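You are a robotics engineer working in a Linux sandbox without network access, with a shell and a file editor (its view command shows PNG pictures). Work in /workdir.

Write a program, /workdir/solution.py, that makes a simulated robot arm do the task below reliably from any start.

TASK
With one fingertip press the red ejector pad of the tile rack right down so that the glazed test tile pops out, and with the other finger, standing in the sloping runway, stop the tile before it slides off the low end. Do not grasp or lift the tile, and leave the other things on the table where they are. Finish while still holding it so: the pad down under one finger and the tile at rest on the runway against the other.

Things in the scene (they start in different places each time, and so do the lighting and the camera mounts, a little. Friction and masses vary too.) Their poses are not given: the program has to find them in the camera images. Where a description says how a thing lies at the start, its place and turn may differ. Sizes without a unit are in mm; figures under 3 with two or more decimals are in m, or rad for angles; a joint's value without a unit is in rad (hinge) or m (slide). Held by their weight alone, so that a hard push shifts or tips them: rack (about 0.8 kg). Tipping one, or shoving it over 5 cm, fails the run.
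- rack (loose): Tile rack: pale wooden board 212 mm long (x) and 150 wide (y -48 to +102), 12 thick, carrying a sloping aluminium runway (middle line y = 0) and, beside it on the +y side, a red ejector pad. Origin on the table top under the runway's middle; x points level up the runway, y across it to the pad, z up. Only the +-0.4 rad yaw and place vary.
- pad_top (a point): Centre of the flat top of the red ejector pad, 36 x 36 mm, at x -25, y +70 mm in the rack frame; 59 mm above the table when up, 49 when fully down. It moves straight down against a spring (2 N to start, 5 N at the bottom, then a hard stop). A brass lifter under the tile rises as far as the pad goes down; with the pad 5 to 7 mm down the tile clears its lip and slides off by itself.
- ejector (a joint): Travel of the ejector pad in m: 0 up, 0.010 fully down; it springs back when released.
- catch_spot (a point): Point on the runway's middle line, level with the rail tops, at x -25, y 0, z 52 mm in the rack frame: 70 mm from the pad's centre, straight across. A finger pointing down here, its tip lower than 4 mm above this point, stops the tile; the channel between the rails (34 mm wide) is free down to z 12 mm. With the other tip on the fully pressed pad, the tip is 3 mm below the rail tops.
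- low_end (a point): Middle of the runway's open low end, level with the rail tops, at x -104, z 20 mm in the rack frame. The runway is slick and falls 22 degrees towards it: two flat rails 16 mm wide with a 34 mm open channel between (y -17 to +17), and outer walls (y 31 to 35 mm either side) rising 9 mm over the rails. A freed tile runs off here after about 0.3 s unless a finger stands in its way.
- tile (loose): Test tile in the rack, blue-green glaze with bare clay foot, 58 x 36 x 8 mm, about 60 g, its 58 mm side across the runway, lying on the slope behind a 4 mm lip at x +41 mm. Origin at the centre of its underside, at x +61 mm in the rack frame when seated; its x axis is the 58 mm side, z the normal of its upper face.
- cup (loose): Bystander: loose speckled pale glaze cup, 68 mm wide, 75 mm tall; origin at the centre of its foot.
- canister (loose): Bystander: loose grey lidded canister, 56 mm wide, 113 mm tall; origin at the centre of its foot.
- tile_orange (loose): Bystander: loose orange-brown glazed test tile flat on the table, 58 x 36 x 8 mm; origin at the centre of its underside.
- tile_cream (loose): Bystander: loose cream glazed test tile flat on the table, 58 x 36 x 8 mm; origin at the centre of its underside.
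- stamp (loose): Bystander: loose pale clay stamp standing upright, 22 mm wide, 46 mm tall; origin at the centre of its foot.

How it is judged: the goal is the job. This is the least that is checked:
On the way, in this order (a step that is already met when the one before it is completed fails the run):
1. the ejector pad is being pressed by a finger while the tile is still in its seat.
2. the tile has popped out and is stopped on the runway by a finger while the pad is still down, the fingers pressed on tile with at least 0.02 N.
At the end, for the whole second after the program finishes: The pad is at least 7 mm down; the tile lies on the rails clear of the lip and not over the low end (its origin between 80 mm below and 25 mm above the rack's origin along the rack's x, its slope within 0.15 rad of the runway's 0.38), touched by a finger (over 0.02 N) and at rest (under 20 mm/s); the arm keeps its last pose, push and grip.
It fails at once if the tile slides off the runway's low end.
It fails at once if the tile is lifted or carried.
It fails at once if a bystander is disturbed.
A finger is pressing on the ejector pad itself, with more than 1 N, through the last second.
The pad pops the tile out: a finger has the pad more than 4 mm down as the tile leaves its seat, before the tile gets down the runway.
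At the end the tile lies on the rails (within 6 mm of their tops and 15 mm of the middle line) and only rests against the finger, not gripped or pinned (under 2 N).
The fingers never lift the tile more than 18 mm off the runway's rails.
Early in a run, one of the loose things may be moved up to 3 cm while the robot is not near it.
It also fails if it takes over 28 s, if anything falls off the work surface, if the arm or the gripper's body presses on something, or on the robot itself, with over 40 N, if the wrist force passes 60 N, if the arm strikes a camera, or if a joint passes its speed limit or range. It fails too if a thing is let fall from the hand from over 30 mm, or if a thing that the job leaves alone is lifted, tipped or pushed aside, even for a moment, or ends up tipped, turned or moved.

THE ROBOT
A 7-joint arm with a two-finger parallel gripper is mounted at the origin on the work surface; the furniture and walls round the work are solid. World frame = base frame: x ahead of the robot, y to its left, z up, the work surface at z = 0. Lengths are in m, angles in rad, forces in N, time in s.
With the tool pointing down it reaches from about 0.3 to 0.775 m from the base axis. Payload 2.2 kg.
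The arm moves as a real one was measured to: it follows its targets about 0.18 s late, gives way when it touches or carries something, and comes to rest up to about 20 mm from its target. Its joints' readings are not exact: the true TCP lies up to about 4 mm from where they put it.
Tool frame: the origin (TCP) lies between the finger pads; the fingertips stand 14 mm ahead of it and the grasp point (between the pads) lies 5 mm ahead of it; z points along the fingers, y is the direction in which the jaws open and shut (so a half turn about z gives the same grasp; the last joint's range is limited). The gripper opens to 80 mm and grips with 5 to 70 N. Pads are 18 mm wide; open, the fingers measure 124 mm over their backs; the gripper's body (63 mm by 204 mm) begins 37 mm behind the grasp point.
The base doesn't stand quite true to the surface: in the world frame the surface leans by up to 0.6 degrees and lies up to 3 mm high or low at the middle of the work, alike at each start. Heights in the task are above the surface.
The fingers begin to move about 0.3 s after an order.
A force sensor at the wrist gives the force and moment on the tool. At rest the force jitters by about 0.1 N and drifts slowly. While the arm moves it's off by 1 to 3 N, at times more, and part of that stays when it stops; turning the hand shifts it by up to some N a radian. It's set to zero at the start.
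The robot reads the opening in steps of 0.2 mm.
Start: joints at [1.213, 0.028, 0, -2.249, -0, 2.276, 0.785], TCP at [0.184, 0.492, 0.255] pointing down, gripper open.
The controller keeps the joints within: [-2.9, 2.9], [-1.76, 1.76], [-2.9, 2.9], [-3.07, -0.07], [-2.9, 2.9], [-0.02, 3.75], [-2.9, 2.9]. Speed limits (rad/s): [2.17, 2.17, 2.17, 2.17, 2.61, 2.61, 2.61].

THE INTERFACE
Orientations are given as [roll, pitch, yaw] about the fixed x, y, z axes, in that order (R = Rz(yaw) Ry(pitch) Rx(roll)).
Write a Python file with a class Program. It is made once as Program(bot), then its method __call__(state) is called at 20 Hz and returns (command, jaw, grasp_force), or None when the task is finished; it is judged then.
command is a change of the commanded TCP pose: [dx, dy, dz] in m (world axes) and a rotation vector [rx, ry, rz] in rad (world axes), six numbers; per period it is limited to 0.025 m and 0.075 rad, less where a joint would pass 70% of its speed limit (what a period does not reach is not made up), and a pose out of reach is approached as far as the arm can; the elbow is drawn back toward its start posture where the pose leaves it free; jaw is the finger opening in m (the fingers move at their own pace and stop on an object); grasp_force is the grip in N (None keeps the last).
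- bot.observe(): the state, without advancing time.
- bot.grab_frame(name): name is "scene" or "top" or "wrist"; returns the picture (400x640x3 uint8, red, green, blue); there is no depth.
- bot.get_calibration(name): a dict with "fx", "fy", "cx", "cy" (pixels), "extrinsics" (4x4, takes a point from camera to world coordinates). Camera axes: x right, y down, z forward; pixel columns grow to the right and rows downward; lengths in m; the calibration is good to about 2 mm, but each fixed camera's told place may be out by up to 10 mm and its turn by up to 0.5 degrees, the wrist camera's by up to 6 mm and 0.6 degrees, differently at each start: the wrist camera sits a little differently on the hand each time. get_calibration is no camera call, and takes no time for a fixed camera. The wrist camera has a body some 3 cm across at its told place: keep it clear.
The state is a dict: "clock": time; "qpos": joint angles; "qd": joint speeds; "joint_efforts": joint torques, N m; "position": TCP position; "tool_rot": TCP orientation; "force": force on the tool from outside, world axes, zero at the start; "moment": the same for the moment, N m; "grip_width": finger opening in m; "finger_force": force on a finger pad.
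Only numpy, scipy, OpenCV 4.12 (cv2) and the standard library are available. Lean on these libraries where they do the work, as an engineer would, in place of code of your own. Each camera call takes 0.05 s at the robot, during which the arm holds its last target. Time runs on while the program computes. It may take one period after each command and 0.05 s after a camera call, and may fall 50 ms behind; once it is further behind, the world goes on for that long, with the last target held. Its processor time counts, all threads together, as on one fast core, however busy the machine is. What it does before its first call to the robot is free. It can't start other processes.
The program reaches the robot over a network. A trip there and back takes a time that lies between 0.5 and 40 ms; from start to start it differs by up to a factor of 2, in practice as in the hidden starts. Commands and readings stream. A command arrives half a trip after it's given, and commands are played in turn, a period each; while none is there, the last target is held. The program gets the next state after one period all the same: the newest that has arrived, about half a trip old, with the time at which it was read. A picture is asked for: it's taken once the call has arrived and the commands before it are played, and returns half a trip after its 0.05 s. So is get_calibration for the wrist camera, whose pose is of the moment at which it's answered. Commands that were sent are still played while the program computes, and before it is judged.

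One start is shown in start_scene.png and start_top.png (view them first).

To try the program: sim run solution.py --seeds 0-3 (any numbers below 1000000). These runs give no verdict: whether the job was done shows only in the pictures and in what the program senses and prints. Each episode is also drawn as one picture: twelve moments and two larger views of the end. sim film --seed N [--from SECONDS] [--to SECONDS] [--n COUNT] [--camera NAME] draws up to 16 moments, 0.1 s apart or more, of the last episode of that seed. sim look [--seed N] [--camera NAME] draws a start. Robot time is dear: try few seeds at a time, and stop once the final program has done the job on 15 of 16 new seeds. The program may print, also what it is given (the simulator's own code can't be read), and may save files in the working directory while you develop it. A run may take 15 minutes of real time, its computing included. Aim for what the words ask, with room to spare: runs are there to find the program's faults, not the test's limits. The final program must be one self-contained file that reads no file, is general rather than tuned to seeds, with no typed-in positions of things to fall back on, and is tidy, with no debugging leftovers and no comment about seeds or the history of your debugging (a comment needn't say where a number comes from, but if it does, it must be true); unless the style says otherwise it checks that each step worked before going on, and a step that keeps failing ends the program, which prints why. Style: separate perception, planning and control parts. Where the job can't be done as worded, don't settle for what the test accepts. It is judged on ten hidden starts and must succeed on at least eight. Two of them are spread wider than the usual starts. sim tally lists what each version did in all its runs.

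```bash
cd /workdir; ls -la; sim --help; nproc; python -V
```

View /workdir/start_scene.png

View /workdir/start_top.png

```text
total 616
drwxr-xr-x  3 agent agent   4096 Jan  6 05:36 .
drwxr-xr-x 23 root  root    4096 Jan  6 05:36 ..
drwxr-xr-x  2 agent agent   4096 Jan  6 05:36 pics
-rw-r--r--  1 agent agent 327542 Jan  1  1970 start_scene.png
-rw-r--r--  1 agent agent 287592 Jan  1  1970 start_top.png
usage: sim [-h] {run,look,film,tally} ...

positional arguments:
  {run,look,film,tally}

options:
  -h, --help            show this help message and exit
4
Python 3.13.15
```

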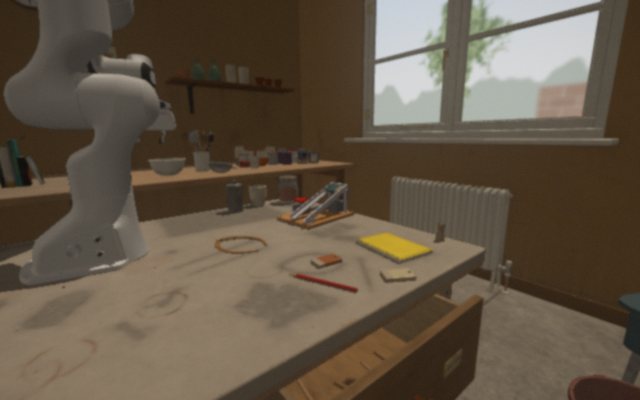

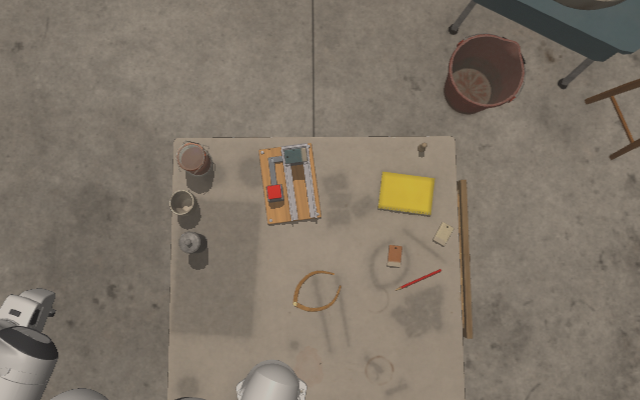

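```bash
cd /workdir; sim run -h; sim look -h; sim film -h; sim tally; ls pics; for s in 1 2 3; do sim look --seed $s --camera top; done; sim look --seed 1 --camera wrist
```

```text
usage: sim run [-h] [--seeds SEEDS] [--film] program

positional arguments:
  program

options:
  -h, --help     show this help message and exit
  --seeds SEEDS
  --film
usage: sim look [-h] [--seed SEED] [--camera CAMERA]

options:
  -h, --help       show this help message and exit
  --seed SEED
  --camera CAMERA
usage: sim film [-h] [--seed SEED] [--from START] [--to STOP] [--n N]
                [--camera CAMERA]

options:
  -h, --help       show this help message and exit
  --seed SEED
  --from START
  --to STOP
  --n N
  --camera CAMERA
no runs yet
picture: /workdir/pics/look_1.png
picture: /workdir/pics/look_2.png
picture: /workdir/pics/look_3.png
picture: /workdir/pics/look_4.png
```

View /workdir/pics/look_1.png

View /workdir/pics/look_2.png

View /workdir/pics/look_3.png

View /workdir/pics/look_4.png

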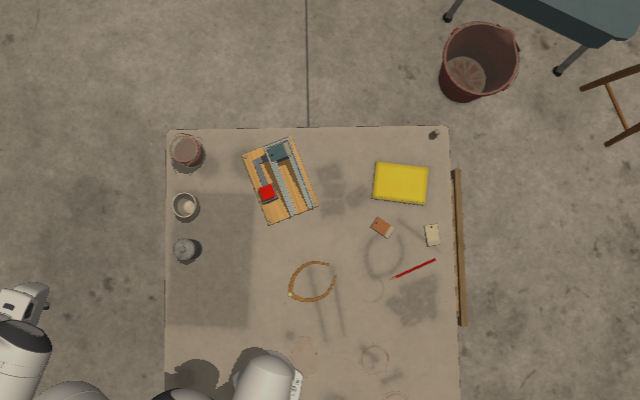

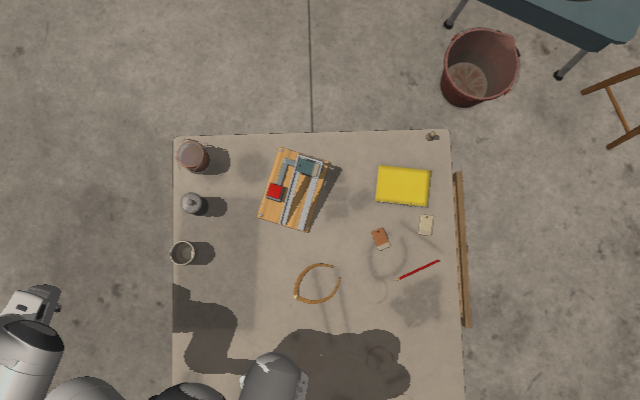

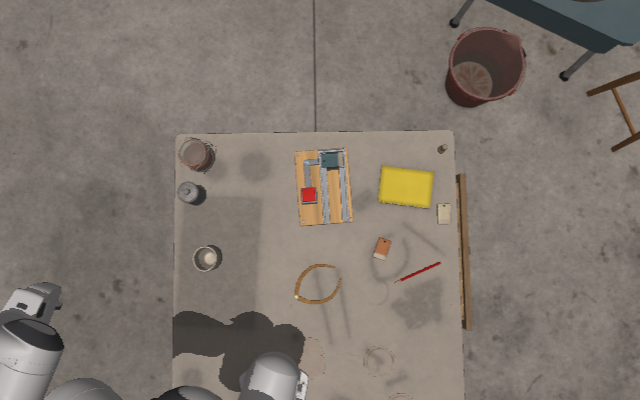

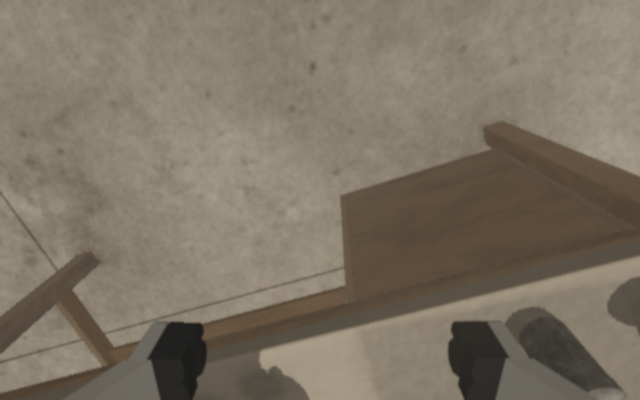

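```bash
cd /workdir; mkdir -p dev data; cat > dev/explore.py <<'E'
import numpy as np, cv2, pickle, time
from scipy.spatial.transform import Rotation as Rot
np.set_printoptions(precision=4,suppress=True,linewidth=150)
class Program:
    def __init__(s,bot):
        s.bot=bot; s.g=s.run(); s.log=[]; s.shots=[]; s.jaw=0.08
    def __call__(s,st):
        s.st=st
        try: c=next(s.g)
        except StopIteration:
            pickle.dump((s.log,s.shots),open('data/ex_%d.pkl'%int(time.time()),'wb')); return None
        s.log.append((dict(st),s.p.copy(),s.R.as_matrix()))
        return c,s.jaw,None
    def shot(s,n):
        im=s.bot.grab_frame(n); c=s.bot.get_calibration(n); st=s.bot.observe()
        s.shots.append((n,im,c,dict(st))); return im,c
    def move(s,p,R,T,wait=1.0):
        p0,R0=s.p.copy(),s.R; rv=(R*R0.inv()).as_rotvec(); n=int(T*20)
        for i in range(1,n+1):
            u=i/n; u=u*u*(3-2*u)
            pn=p0+u*(p-p0); Rn=Rot.from_rotvec(rv*u)*R0
            c=np.r_[pn-s.p,(Rn*s.R.inv()).as_rotvec()]; s.p,s.R=pn,Rn
            yield c
        for i in range(int(wait*20)): yield np.zeros(6)
        print(s.st['clock'],'err',np.array(s.st['position'])-p,(Rot.from_euler('xyz',s.st['tool_rot'])*R.inv()).as_rotvec(),'F',s.st['force'],'q',s.st['qpos'])
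    def run(s):
        print(s.st)
        s.p=np.array(s.st['position']); s.R=Rot.from_euler('xyz',s.st['tool_rot'])
        for n in('scene','wrist','top'):
            im,c=s.shot(n); print(n,c)
        f=im.astype(int); m=((f[...,0]>2.5*f[...,1])&(f[...,0]>2.5*f[...,2])&(f[...,0]>80)).astype(np.uint8)
        m=cv2.morphologyEx(m,cv2.MORPH_OPEN,np.ones((7,7)))
        n,l,stt,cen=cv2.connectedComponentsWithStats(m); u,v=cen[1+np.argmax(stt[1:,4])]
        E=np.array(c['extrinsics']); d=E[:3,:3]@[(u-c['cx'])/c['fx'],(v-c['cy'])/c['fy'],1]
        pad=E[:3,3]+d*(0.059-E[2,3])/d[2]; print('pad',pad)
        R=Rot.from_euler('xyz',[np.pi,0,0])
        yield from s.move(np.array([pad[0]-0.03,pad[1]-0.035,0.22]),R,2.5); s.shot('wrist'); s.shot('top')
        s.jaw=0.06
        yield from s.move(np.array([pad[0],pad[1]-0.035,0.16]),R,1); s.shot('wrist')
        yield from s.move(np.array([pad[0],pad[1]-0.035,0.115]),R,1); s.shot('wrist'); s.shot('scene')
E
sim run dev/explore.py --seeds 3
```

```text
seed 3: ran (9.28 s)
  peaks (forces smoothed over 0.04 s; joint_speed as a share of its limit): {'wrist_N': 0.99, 'joint_speed': 0.35}
  printed:
    {'clock': 0.0, 'qpos': array([ 1.2129,  0.0324,  0.0001, -2.2493,  0.    ,  2.2766,  0.7854]), 'qd': array([ 0.0002,  0.0012, -0.0005, -0.0017, -0.0001, -0.0011,  0.    ]), 'joint_efforts': array([  0.1585, -30.0145,   0.1808,  21.4425,   0.474 ,   2.4455,   0.0297]), 'position': array([0.1837, 0.4912, 0.2521]), 'tool_rot': array([-3.1416,  0.0051,  1.213 ]), 'force': array([0., 0., 0.]), 'moment': array([-0.0024, -0.0033, -0.0051]), 'finger_force': 0.0, 'grip_width': 0.08058499999999999}
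    scene {'fx': 300.3383024179434, 'fy': 300.3383024179434, 'cx': 314.36370194137305, 'cy': 198.64719518010685, 'extrinsics': array([[ 0.8158, -0.103 ,  0.5691, -0.0144],
           [-0.5775, -0.1997,  0.7916, -0.7875],
           [ 0.0321, -0.9744, -0.2224,  0.2755],
           [ 0.    ,  0.    ,  0.    ,  1.    ]])}
    wrist {'fx': 355.7336293329038, 'fy': 355.7336293329038, 'cx': 322.4344052163609, 'cy': 199.87768035062723, 'extrinsics': array([[ 0.9366, -0.3235, -0.1347,  0.2084],
           [-0.3504, -0.8654, -0.3581,  0.5716],
           [-0.0007,  0.3826, -0.9239,  0.3306],
           [ 0.    ,  0.    ,  0.    ,  1.    ]])}
    top {'fx': 504.18830053573066, 'fy': 504.18830053573066, 'cx': 314.97482451285236, 'cy': 202.44043894576794, 'extrinsics': array([[-0.0123, -0.9949,  0.1004,  0.3363],
           [-0.9999,  0.0124,  0.    , -0.1283],
           [-0.0013, -0.1004, -0.9949,  1.4224],
           [ 0.    ,  0.    ,  0.    ,  1.    ]])}
    pad [ 0.4969 -0.1112  0.059 ]
    3.6667 err [-0.0061  0.003  -0.0009] [-0.0112 -0.0024 -0.01  ] F [ 0.1242 -1.6564 -0.3816] q [ 0.0945 -0.0326 -0.3938 -2.429  -0.0336  2.4041  0.5211]
    5.7917 err [-0.0064  0.004  -0.0012] [-0.0042  0.0042 -0.0128] F [ 0.436  -1.3806 -0.4614] q [-0.0938  0.1715 -0.1845 -2.3577  0.0451  2.523   0.4857]
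    7.8583 err [-0.0055  0.0041 -0.0003] [-0.0008  0.0046 -0.013 ] F [ 0.0856 -1.7829 -0.2153] q [-0.1867  0.2735 -0.09   -2.3575  0.0451  2.6253  0.4857]
seed 3 drawn, picture: /workdir/pics/film_1_3.png
1 run
```

```bash
cd /workdir; cat > dev/show.py <<'E'
import pickle,glob,cv2,sys,numpy as np
from scipy.spatial.transform import Rotation as Rot
np.set_printoptions(precision=4,suppress=True,linewidth=150)
log,shots=pickle.load(open(sorted(glob.glob('data/ex_*'))[-1],'rb'))
W=[]
for n,im,c,st in shots:
    if n=='wrist':
        T=np.eye(4);T[:3,:3]=Rot.from_euler('xyz',st['tool_rot']).as_matrix();T[:3,3]=st['position']
        print(np.linalg.inv(T)@c['extrinsics'],st['grip_width']);W.append(im)
cv2.imwrite('data/w.png',cv2.resize(np.vstack([np.hstack(W[:2]),np.hstack(W[2:4])])[...,::-1],None,fx=1.5,fy=1.5,interpolation=cv2.INTER_CUBIC))
for st,p,R in log[::3]: print(round(st['clock'],2),p,st['position']-p,st['force'])
E
python dev/show.py
```

View /workdir/data/w.png

View /workdir/pics/film_1_3.png

```text
[[-0.0002 -0.9258 -0.3779  0.0835]
 [ 1.      0.0001 -0.0007 -0.005 ]
 [ 0.0007 -0.3779  0.9258 -0.079 ]
 [ 0.      0.      0.      1.    ]] 0.08058499999999999
[[-0.0002 -0.9258 -0.3779  0.0835]
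 [ 1.      0.0001 -0.0007 -0.005 ]
 [ 0.0007 -0.3779  0.9258 -0.079 ]
 [ 0.      0.      0.      1.    ]] 0.079904
[[-0.0002 -0.9258 -0.3779  0.0835]
 [ 1.      0.0001 -0.0007 -0.005 ]
 [ 0.0007 -0.3779  0.9258 -0.079 ]
 [ 0.      0.      0.      1.    ]] 0.059927999999999995
[[-0.0002 -0.9259 -0.3779  0.0835]
 [ 1.      0.0001 -0.0007 -0.005 ]
 [ 0.0007 -0.3779  0.9259 -0.079 ]
 [ 0.      0.      0.      1.    ]] 0.059927999999999995
0.0 [0.184  0.4905 0.252 ] [-0.0003  0.0008  0.    ] [0. 0. 0.]
0.32 [0.1888 0.4797 0.2515] [-0.0051  0.0116  0.0006] [-0.1238  0.0626  0.0489]
0.47 [0.1988 0.4573 0.2504] [-0.0138  0.0321  0.0003] [-0.795  -0.169   0.2642]
0.62 [0.2131 0.425  0.2487] [-0.0203  0.0539 -0.003 ] [-0.8635  0.68    0.2434]
0.77 [0.2312 0.3844 0.2467] [-0.0233  0.0709 -0.0047] [-0.7414  0.6936 -1.2916]
0.92 [0.2521 0.3372 0.2443] [-0.0253  0.083  -0.0035] [-0.158   1.4504 -0.8908]
1.07 [0.2753 0.2851 0.2417] [-0.0266  0.0906 -0.0015] [ 0.2629  0.5489 -1.0702]
1.22 [0.2999 0.2296 0.2389] [-0.0274  0.0942 -0.0001] [-0.2033 -0.3147 -0.9235]
1.37 [0.3253 0.1725 0.236 ] [-0.0283  0.0945  0.0008] [-0.2097 -0.9395  1.5341]
1.52 [0.3507 0.1154 0.2332] [-0.0298  0.0926  0.0016] [-0.326  -1.6349 -1.1475]
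1.67 [0.3753 0.06   0.2304] [-0.0318  0.0895  0.0023] [-0.4501 -0.6927  0.0134]
1.82 [0.3985 0.0079 0.2278] [-0.0342  0.0849  0.0032] [ 1.285  -1.3848 -0.5086]
1.97 [ 0.4194 -0.0393  0.2254] [-0.0398  0.0789  0.0045] [ 0.7087 -2.2468 -0.5   ]
2.12 [ 0.4374 -0.0799  0.2233] [-0.0407  0.0701  0.0064] [-0.7959 -2.0065  0.5522]
2.27 [ 0.4518 -0.1122  0.2217] [-0.0371  0.0588  0.0069] [ 1.3917 -1.5474 -0.2278]
2.42 [ 0.4618 -0.1346  0.2206] [-0.0303  0.0452  0.0056] [ 0.0716 -2.3652  1.3002]
2.57 [ 0.4666 -0.1454  0.22  ] [-0.0213  0.0281  0.0034] [-0.292  -2.1108 -0.3948]
2.72 [ 0.4669 -0.1462  0.22  ] [-0.0122  0.0097  0.0008] [ 0.8979 -2.0075 -0.6936]
2.87 [ 0.4669 -0.1462  0.22  ] [-0.0078  0.0021 -0.0011] [ 0.69   -2.1141 -0.3473]
3.02 [ 0.4669 -0.1462  0.22  ] [-0.0064  0.0026 -0.0016] [ 0.3607 -1.7037 -0.5249]
3.17 [ 0.4669 -0.1462  0.22  ] [-0.0061  0.0034 -0.0014] [ 0.3725 -1.5708 -0.3382]
3.32 [ 0.4669 -0.1462  0.22  ] [-0.0061  0.0032 -0.0012] [ 0.3876 -1.7309 -0.3471]
3.47 [ 0.4669 -0.1462  0.22  ] [-0.0062  0.003  -0.001 ] [ 0.1624 -1.6669 -0.4438]
3.62 [ 0.4669 -0.1462  0.22  ] [-0.0061  0.003  -0.0009] [ 0.2248 -1.6209 -0.4701]
3.89 [ 0.4687 -0.1462  0.2164] [-0.0079  0.003   0.0029] [ 0.1002 -1.5467 -0.4258]
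4.04 [ 0.4734 -0.1462  0.207 ] [-0.0126  0.0035  0.0117] [ 0.1993 -1.7111 -0.1144]
4.19 [ 0.4797 -0.1462  0.1945] [-0.0175  0.0042  0.0203] [ 0.2325 -1.2258 -0.0955]
4.34 [ 0.4863 -0.1462  0.1811] [-0.0199  0.0045  0.0243] [-0.2424 -2.2096 -0.298 ]
4.49 [ 0.4922 -0.1462  0.1694] [-0.0196  0.0048  0.0227] [-0.0471 -1.0843  0.1078]
4.64 [ 0.4961 -0.1462  0.1617] [-0.017   0.0048  0.0165] [-0.2519 -0.6738 -0.3427]
4.79 [ 0.4969 -0.1462  0.16  ] [-0.0123  0.0045  0.0065] [ 0.4006 -1.5314 -0.6819]
4.94 [ 0.4969 -0.1462  0.16  ] [-0.0088  0.0041 -0.0002] [-0.0671 -1.4906 -1.0073]
5.09 [ 0.4969 -0.1462  0.16  ] [-0.0075  0.0037 -0.0013] [ 0.2379 -1.6482 -0.5151]
5.24 [ 0.4969 -0.1462  0.16  ] [-0.0068  0.0034 -0.0009] [ 0.3042 -1.4332 -0.4453]
5.39 [ 0.4969 -0.1462  0.16  ] [-0.0066  0.0035 -0.0009] [ 0.1788 -1.3502 -0.5555]
5.54 [ 0.4969 -0.1462  0.16  ] [-0.0065  0.0037 -0.001 ] [ 0.4089 -1.4188 -0.6901]
5.69 [ 0.4969 -0.1462  0.16  ] [-0.0064  0.0039 -0.0011] [ 0.3349 -1.3722 -0.5815]
5.91 [ 0.4969 -0.1462  0.1587] [-0.0063  0.0041  0.    ] [ 0.3861 -1.3758 -0.5961]
6.06 [ 0.4969 -0.1462  0.153 ] [-0.0063  0.0042  0.0057] [ 0.289  -1.4042 -0.3837]
6.21 [ 0.4969 -0.1462  0.1442] [-0.006   0.0043  0.0137] [ 0.2772 -1.5874  0.1864]
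6.36 [ 0.4969 -0.1462  0.1341] [-0.0054  0.0039  0.0186] [ 0.3448 -0.946  -0.264 ]
6.51 [ 0.4969 -0.1462  0.1247] [-0.005   0.0036  0.0186] [ 0.0443 -1.6649  0.1931]
6.66 [ 0.4969 -0.1462  0.1177] [-0.005   0.0034  0.0147] [ 0.2121 -0.7068 -0.3483]
6.81 [ 0.4969 -0.1462  0.115 ] [-0.0053  0.0034  0.0079] [ 0.1871 -1.4075 -0.5784]
6.96 [ 0.4969 -0.1462  0.115 ] [-0.0056  0.0034  0.0017] [ 0.0668 -1.2473 -0.6499]
7.11 [ 0.4969 -0.1462  0.115 ] [-0.0058  0.0036 -0.    ] [ 0.0622 -1.7271 -0.2724]
7.26 [ 0.4969 -0.1462  0.115 ] [-0.0057  0.0037 -0.0001] [ 0.2172 -1.8047 -0.1697]
7.41 [ 0.4969 -0.1462  0.115 ] [-0.0056  0.0038 -0.0001] [ 0.1017 -1.6982 -0.2862]
7.56 [ 0.4969 -0.1462  0.115 ] [-0.0056  0.0039 -0.0002] [ 0.1226 -1.8053 -0.2506]
7.71 [ 0.4969 -0.1462  0.115 ] [-0.0056  0.004  -0.0002] [ 0.1394 -1.7762 -0.1436]
```

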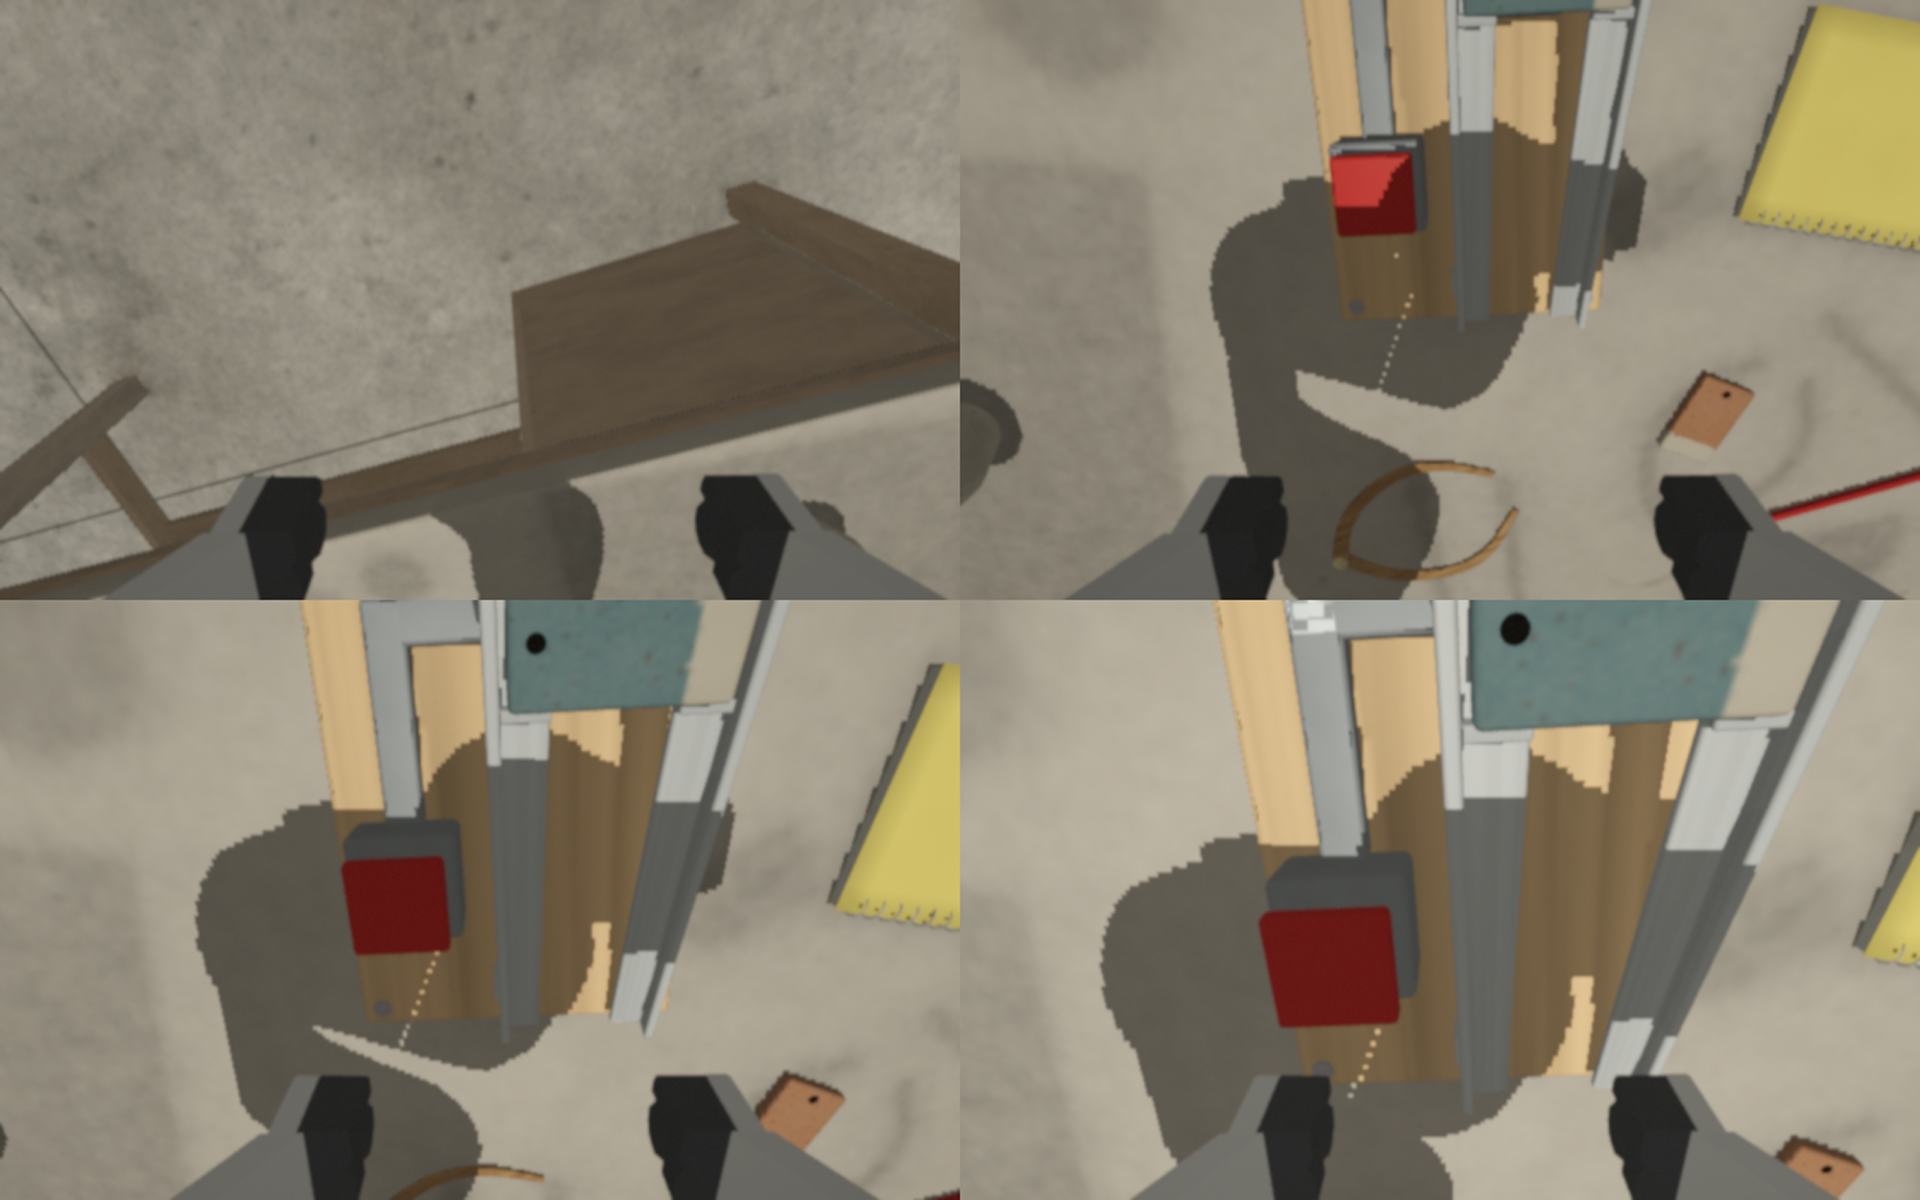

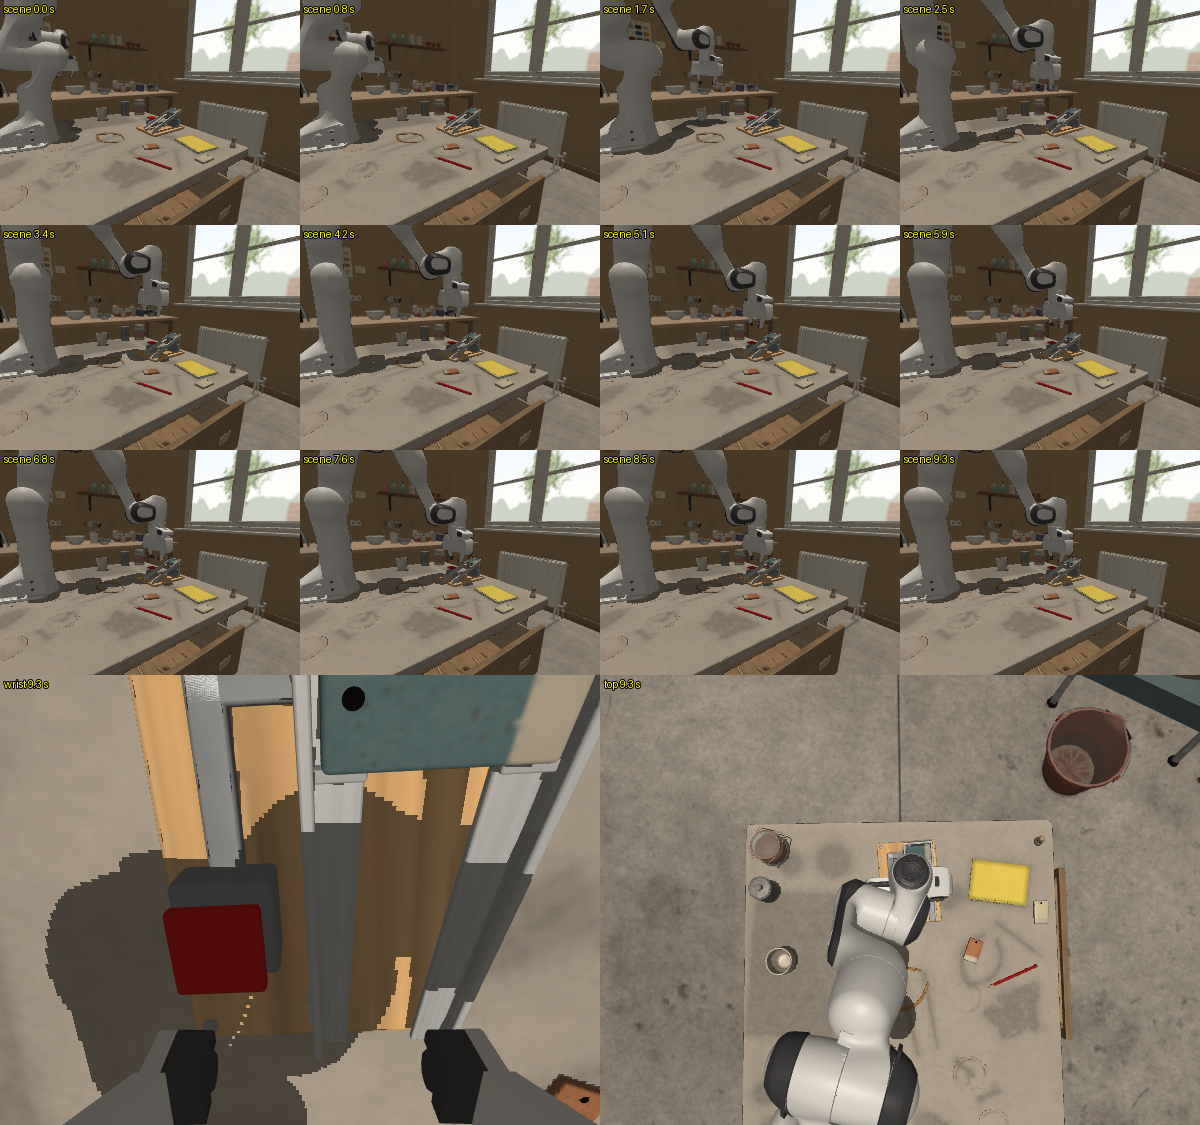

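```bash
cd /workdir; for s in 4 5 6 7 8 9 10 11; do for c in top wrist; do p=$(sim look --seed $s --camera $c | awk '{print $2}'); cp $p data/${c}_$s.png; done; done
python - <<'E'
import cv2,numpy as np
T=[cv2.resize(cv2.imread(f'data/top_{s}.png')[110:290,160:400],None,fx=2,fy=2,interpolation=cv2.INTER_CUBIC) for s in range(4,12)]
W=[cv2.imread(f'data/wrist_{s}.png')[260:,80:560] for s in range(4,12)]
cv2.imwrite('data/m.png',np.vstack([np.hstack(T[:4]),np.hstack(W[:4]),np.hstack(T[4:]),np.hstack(W[4:])]))
E
```

View /workdir/data/m.png

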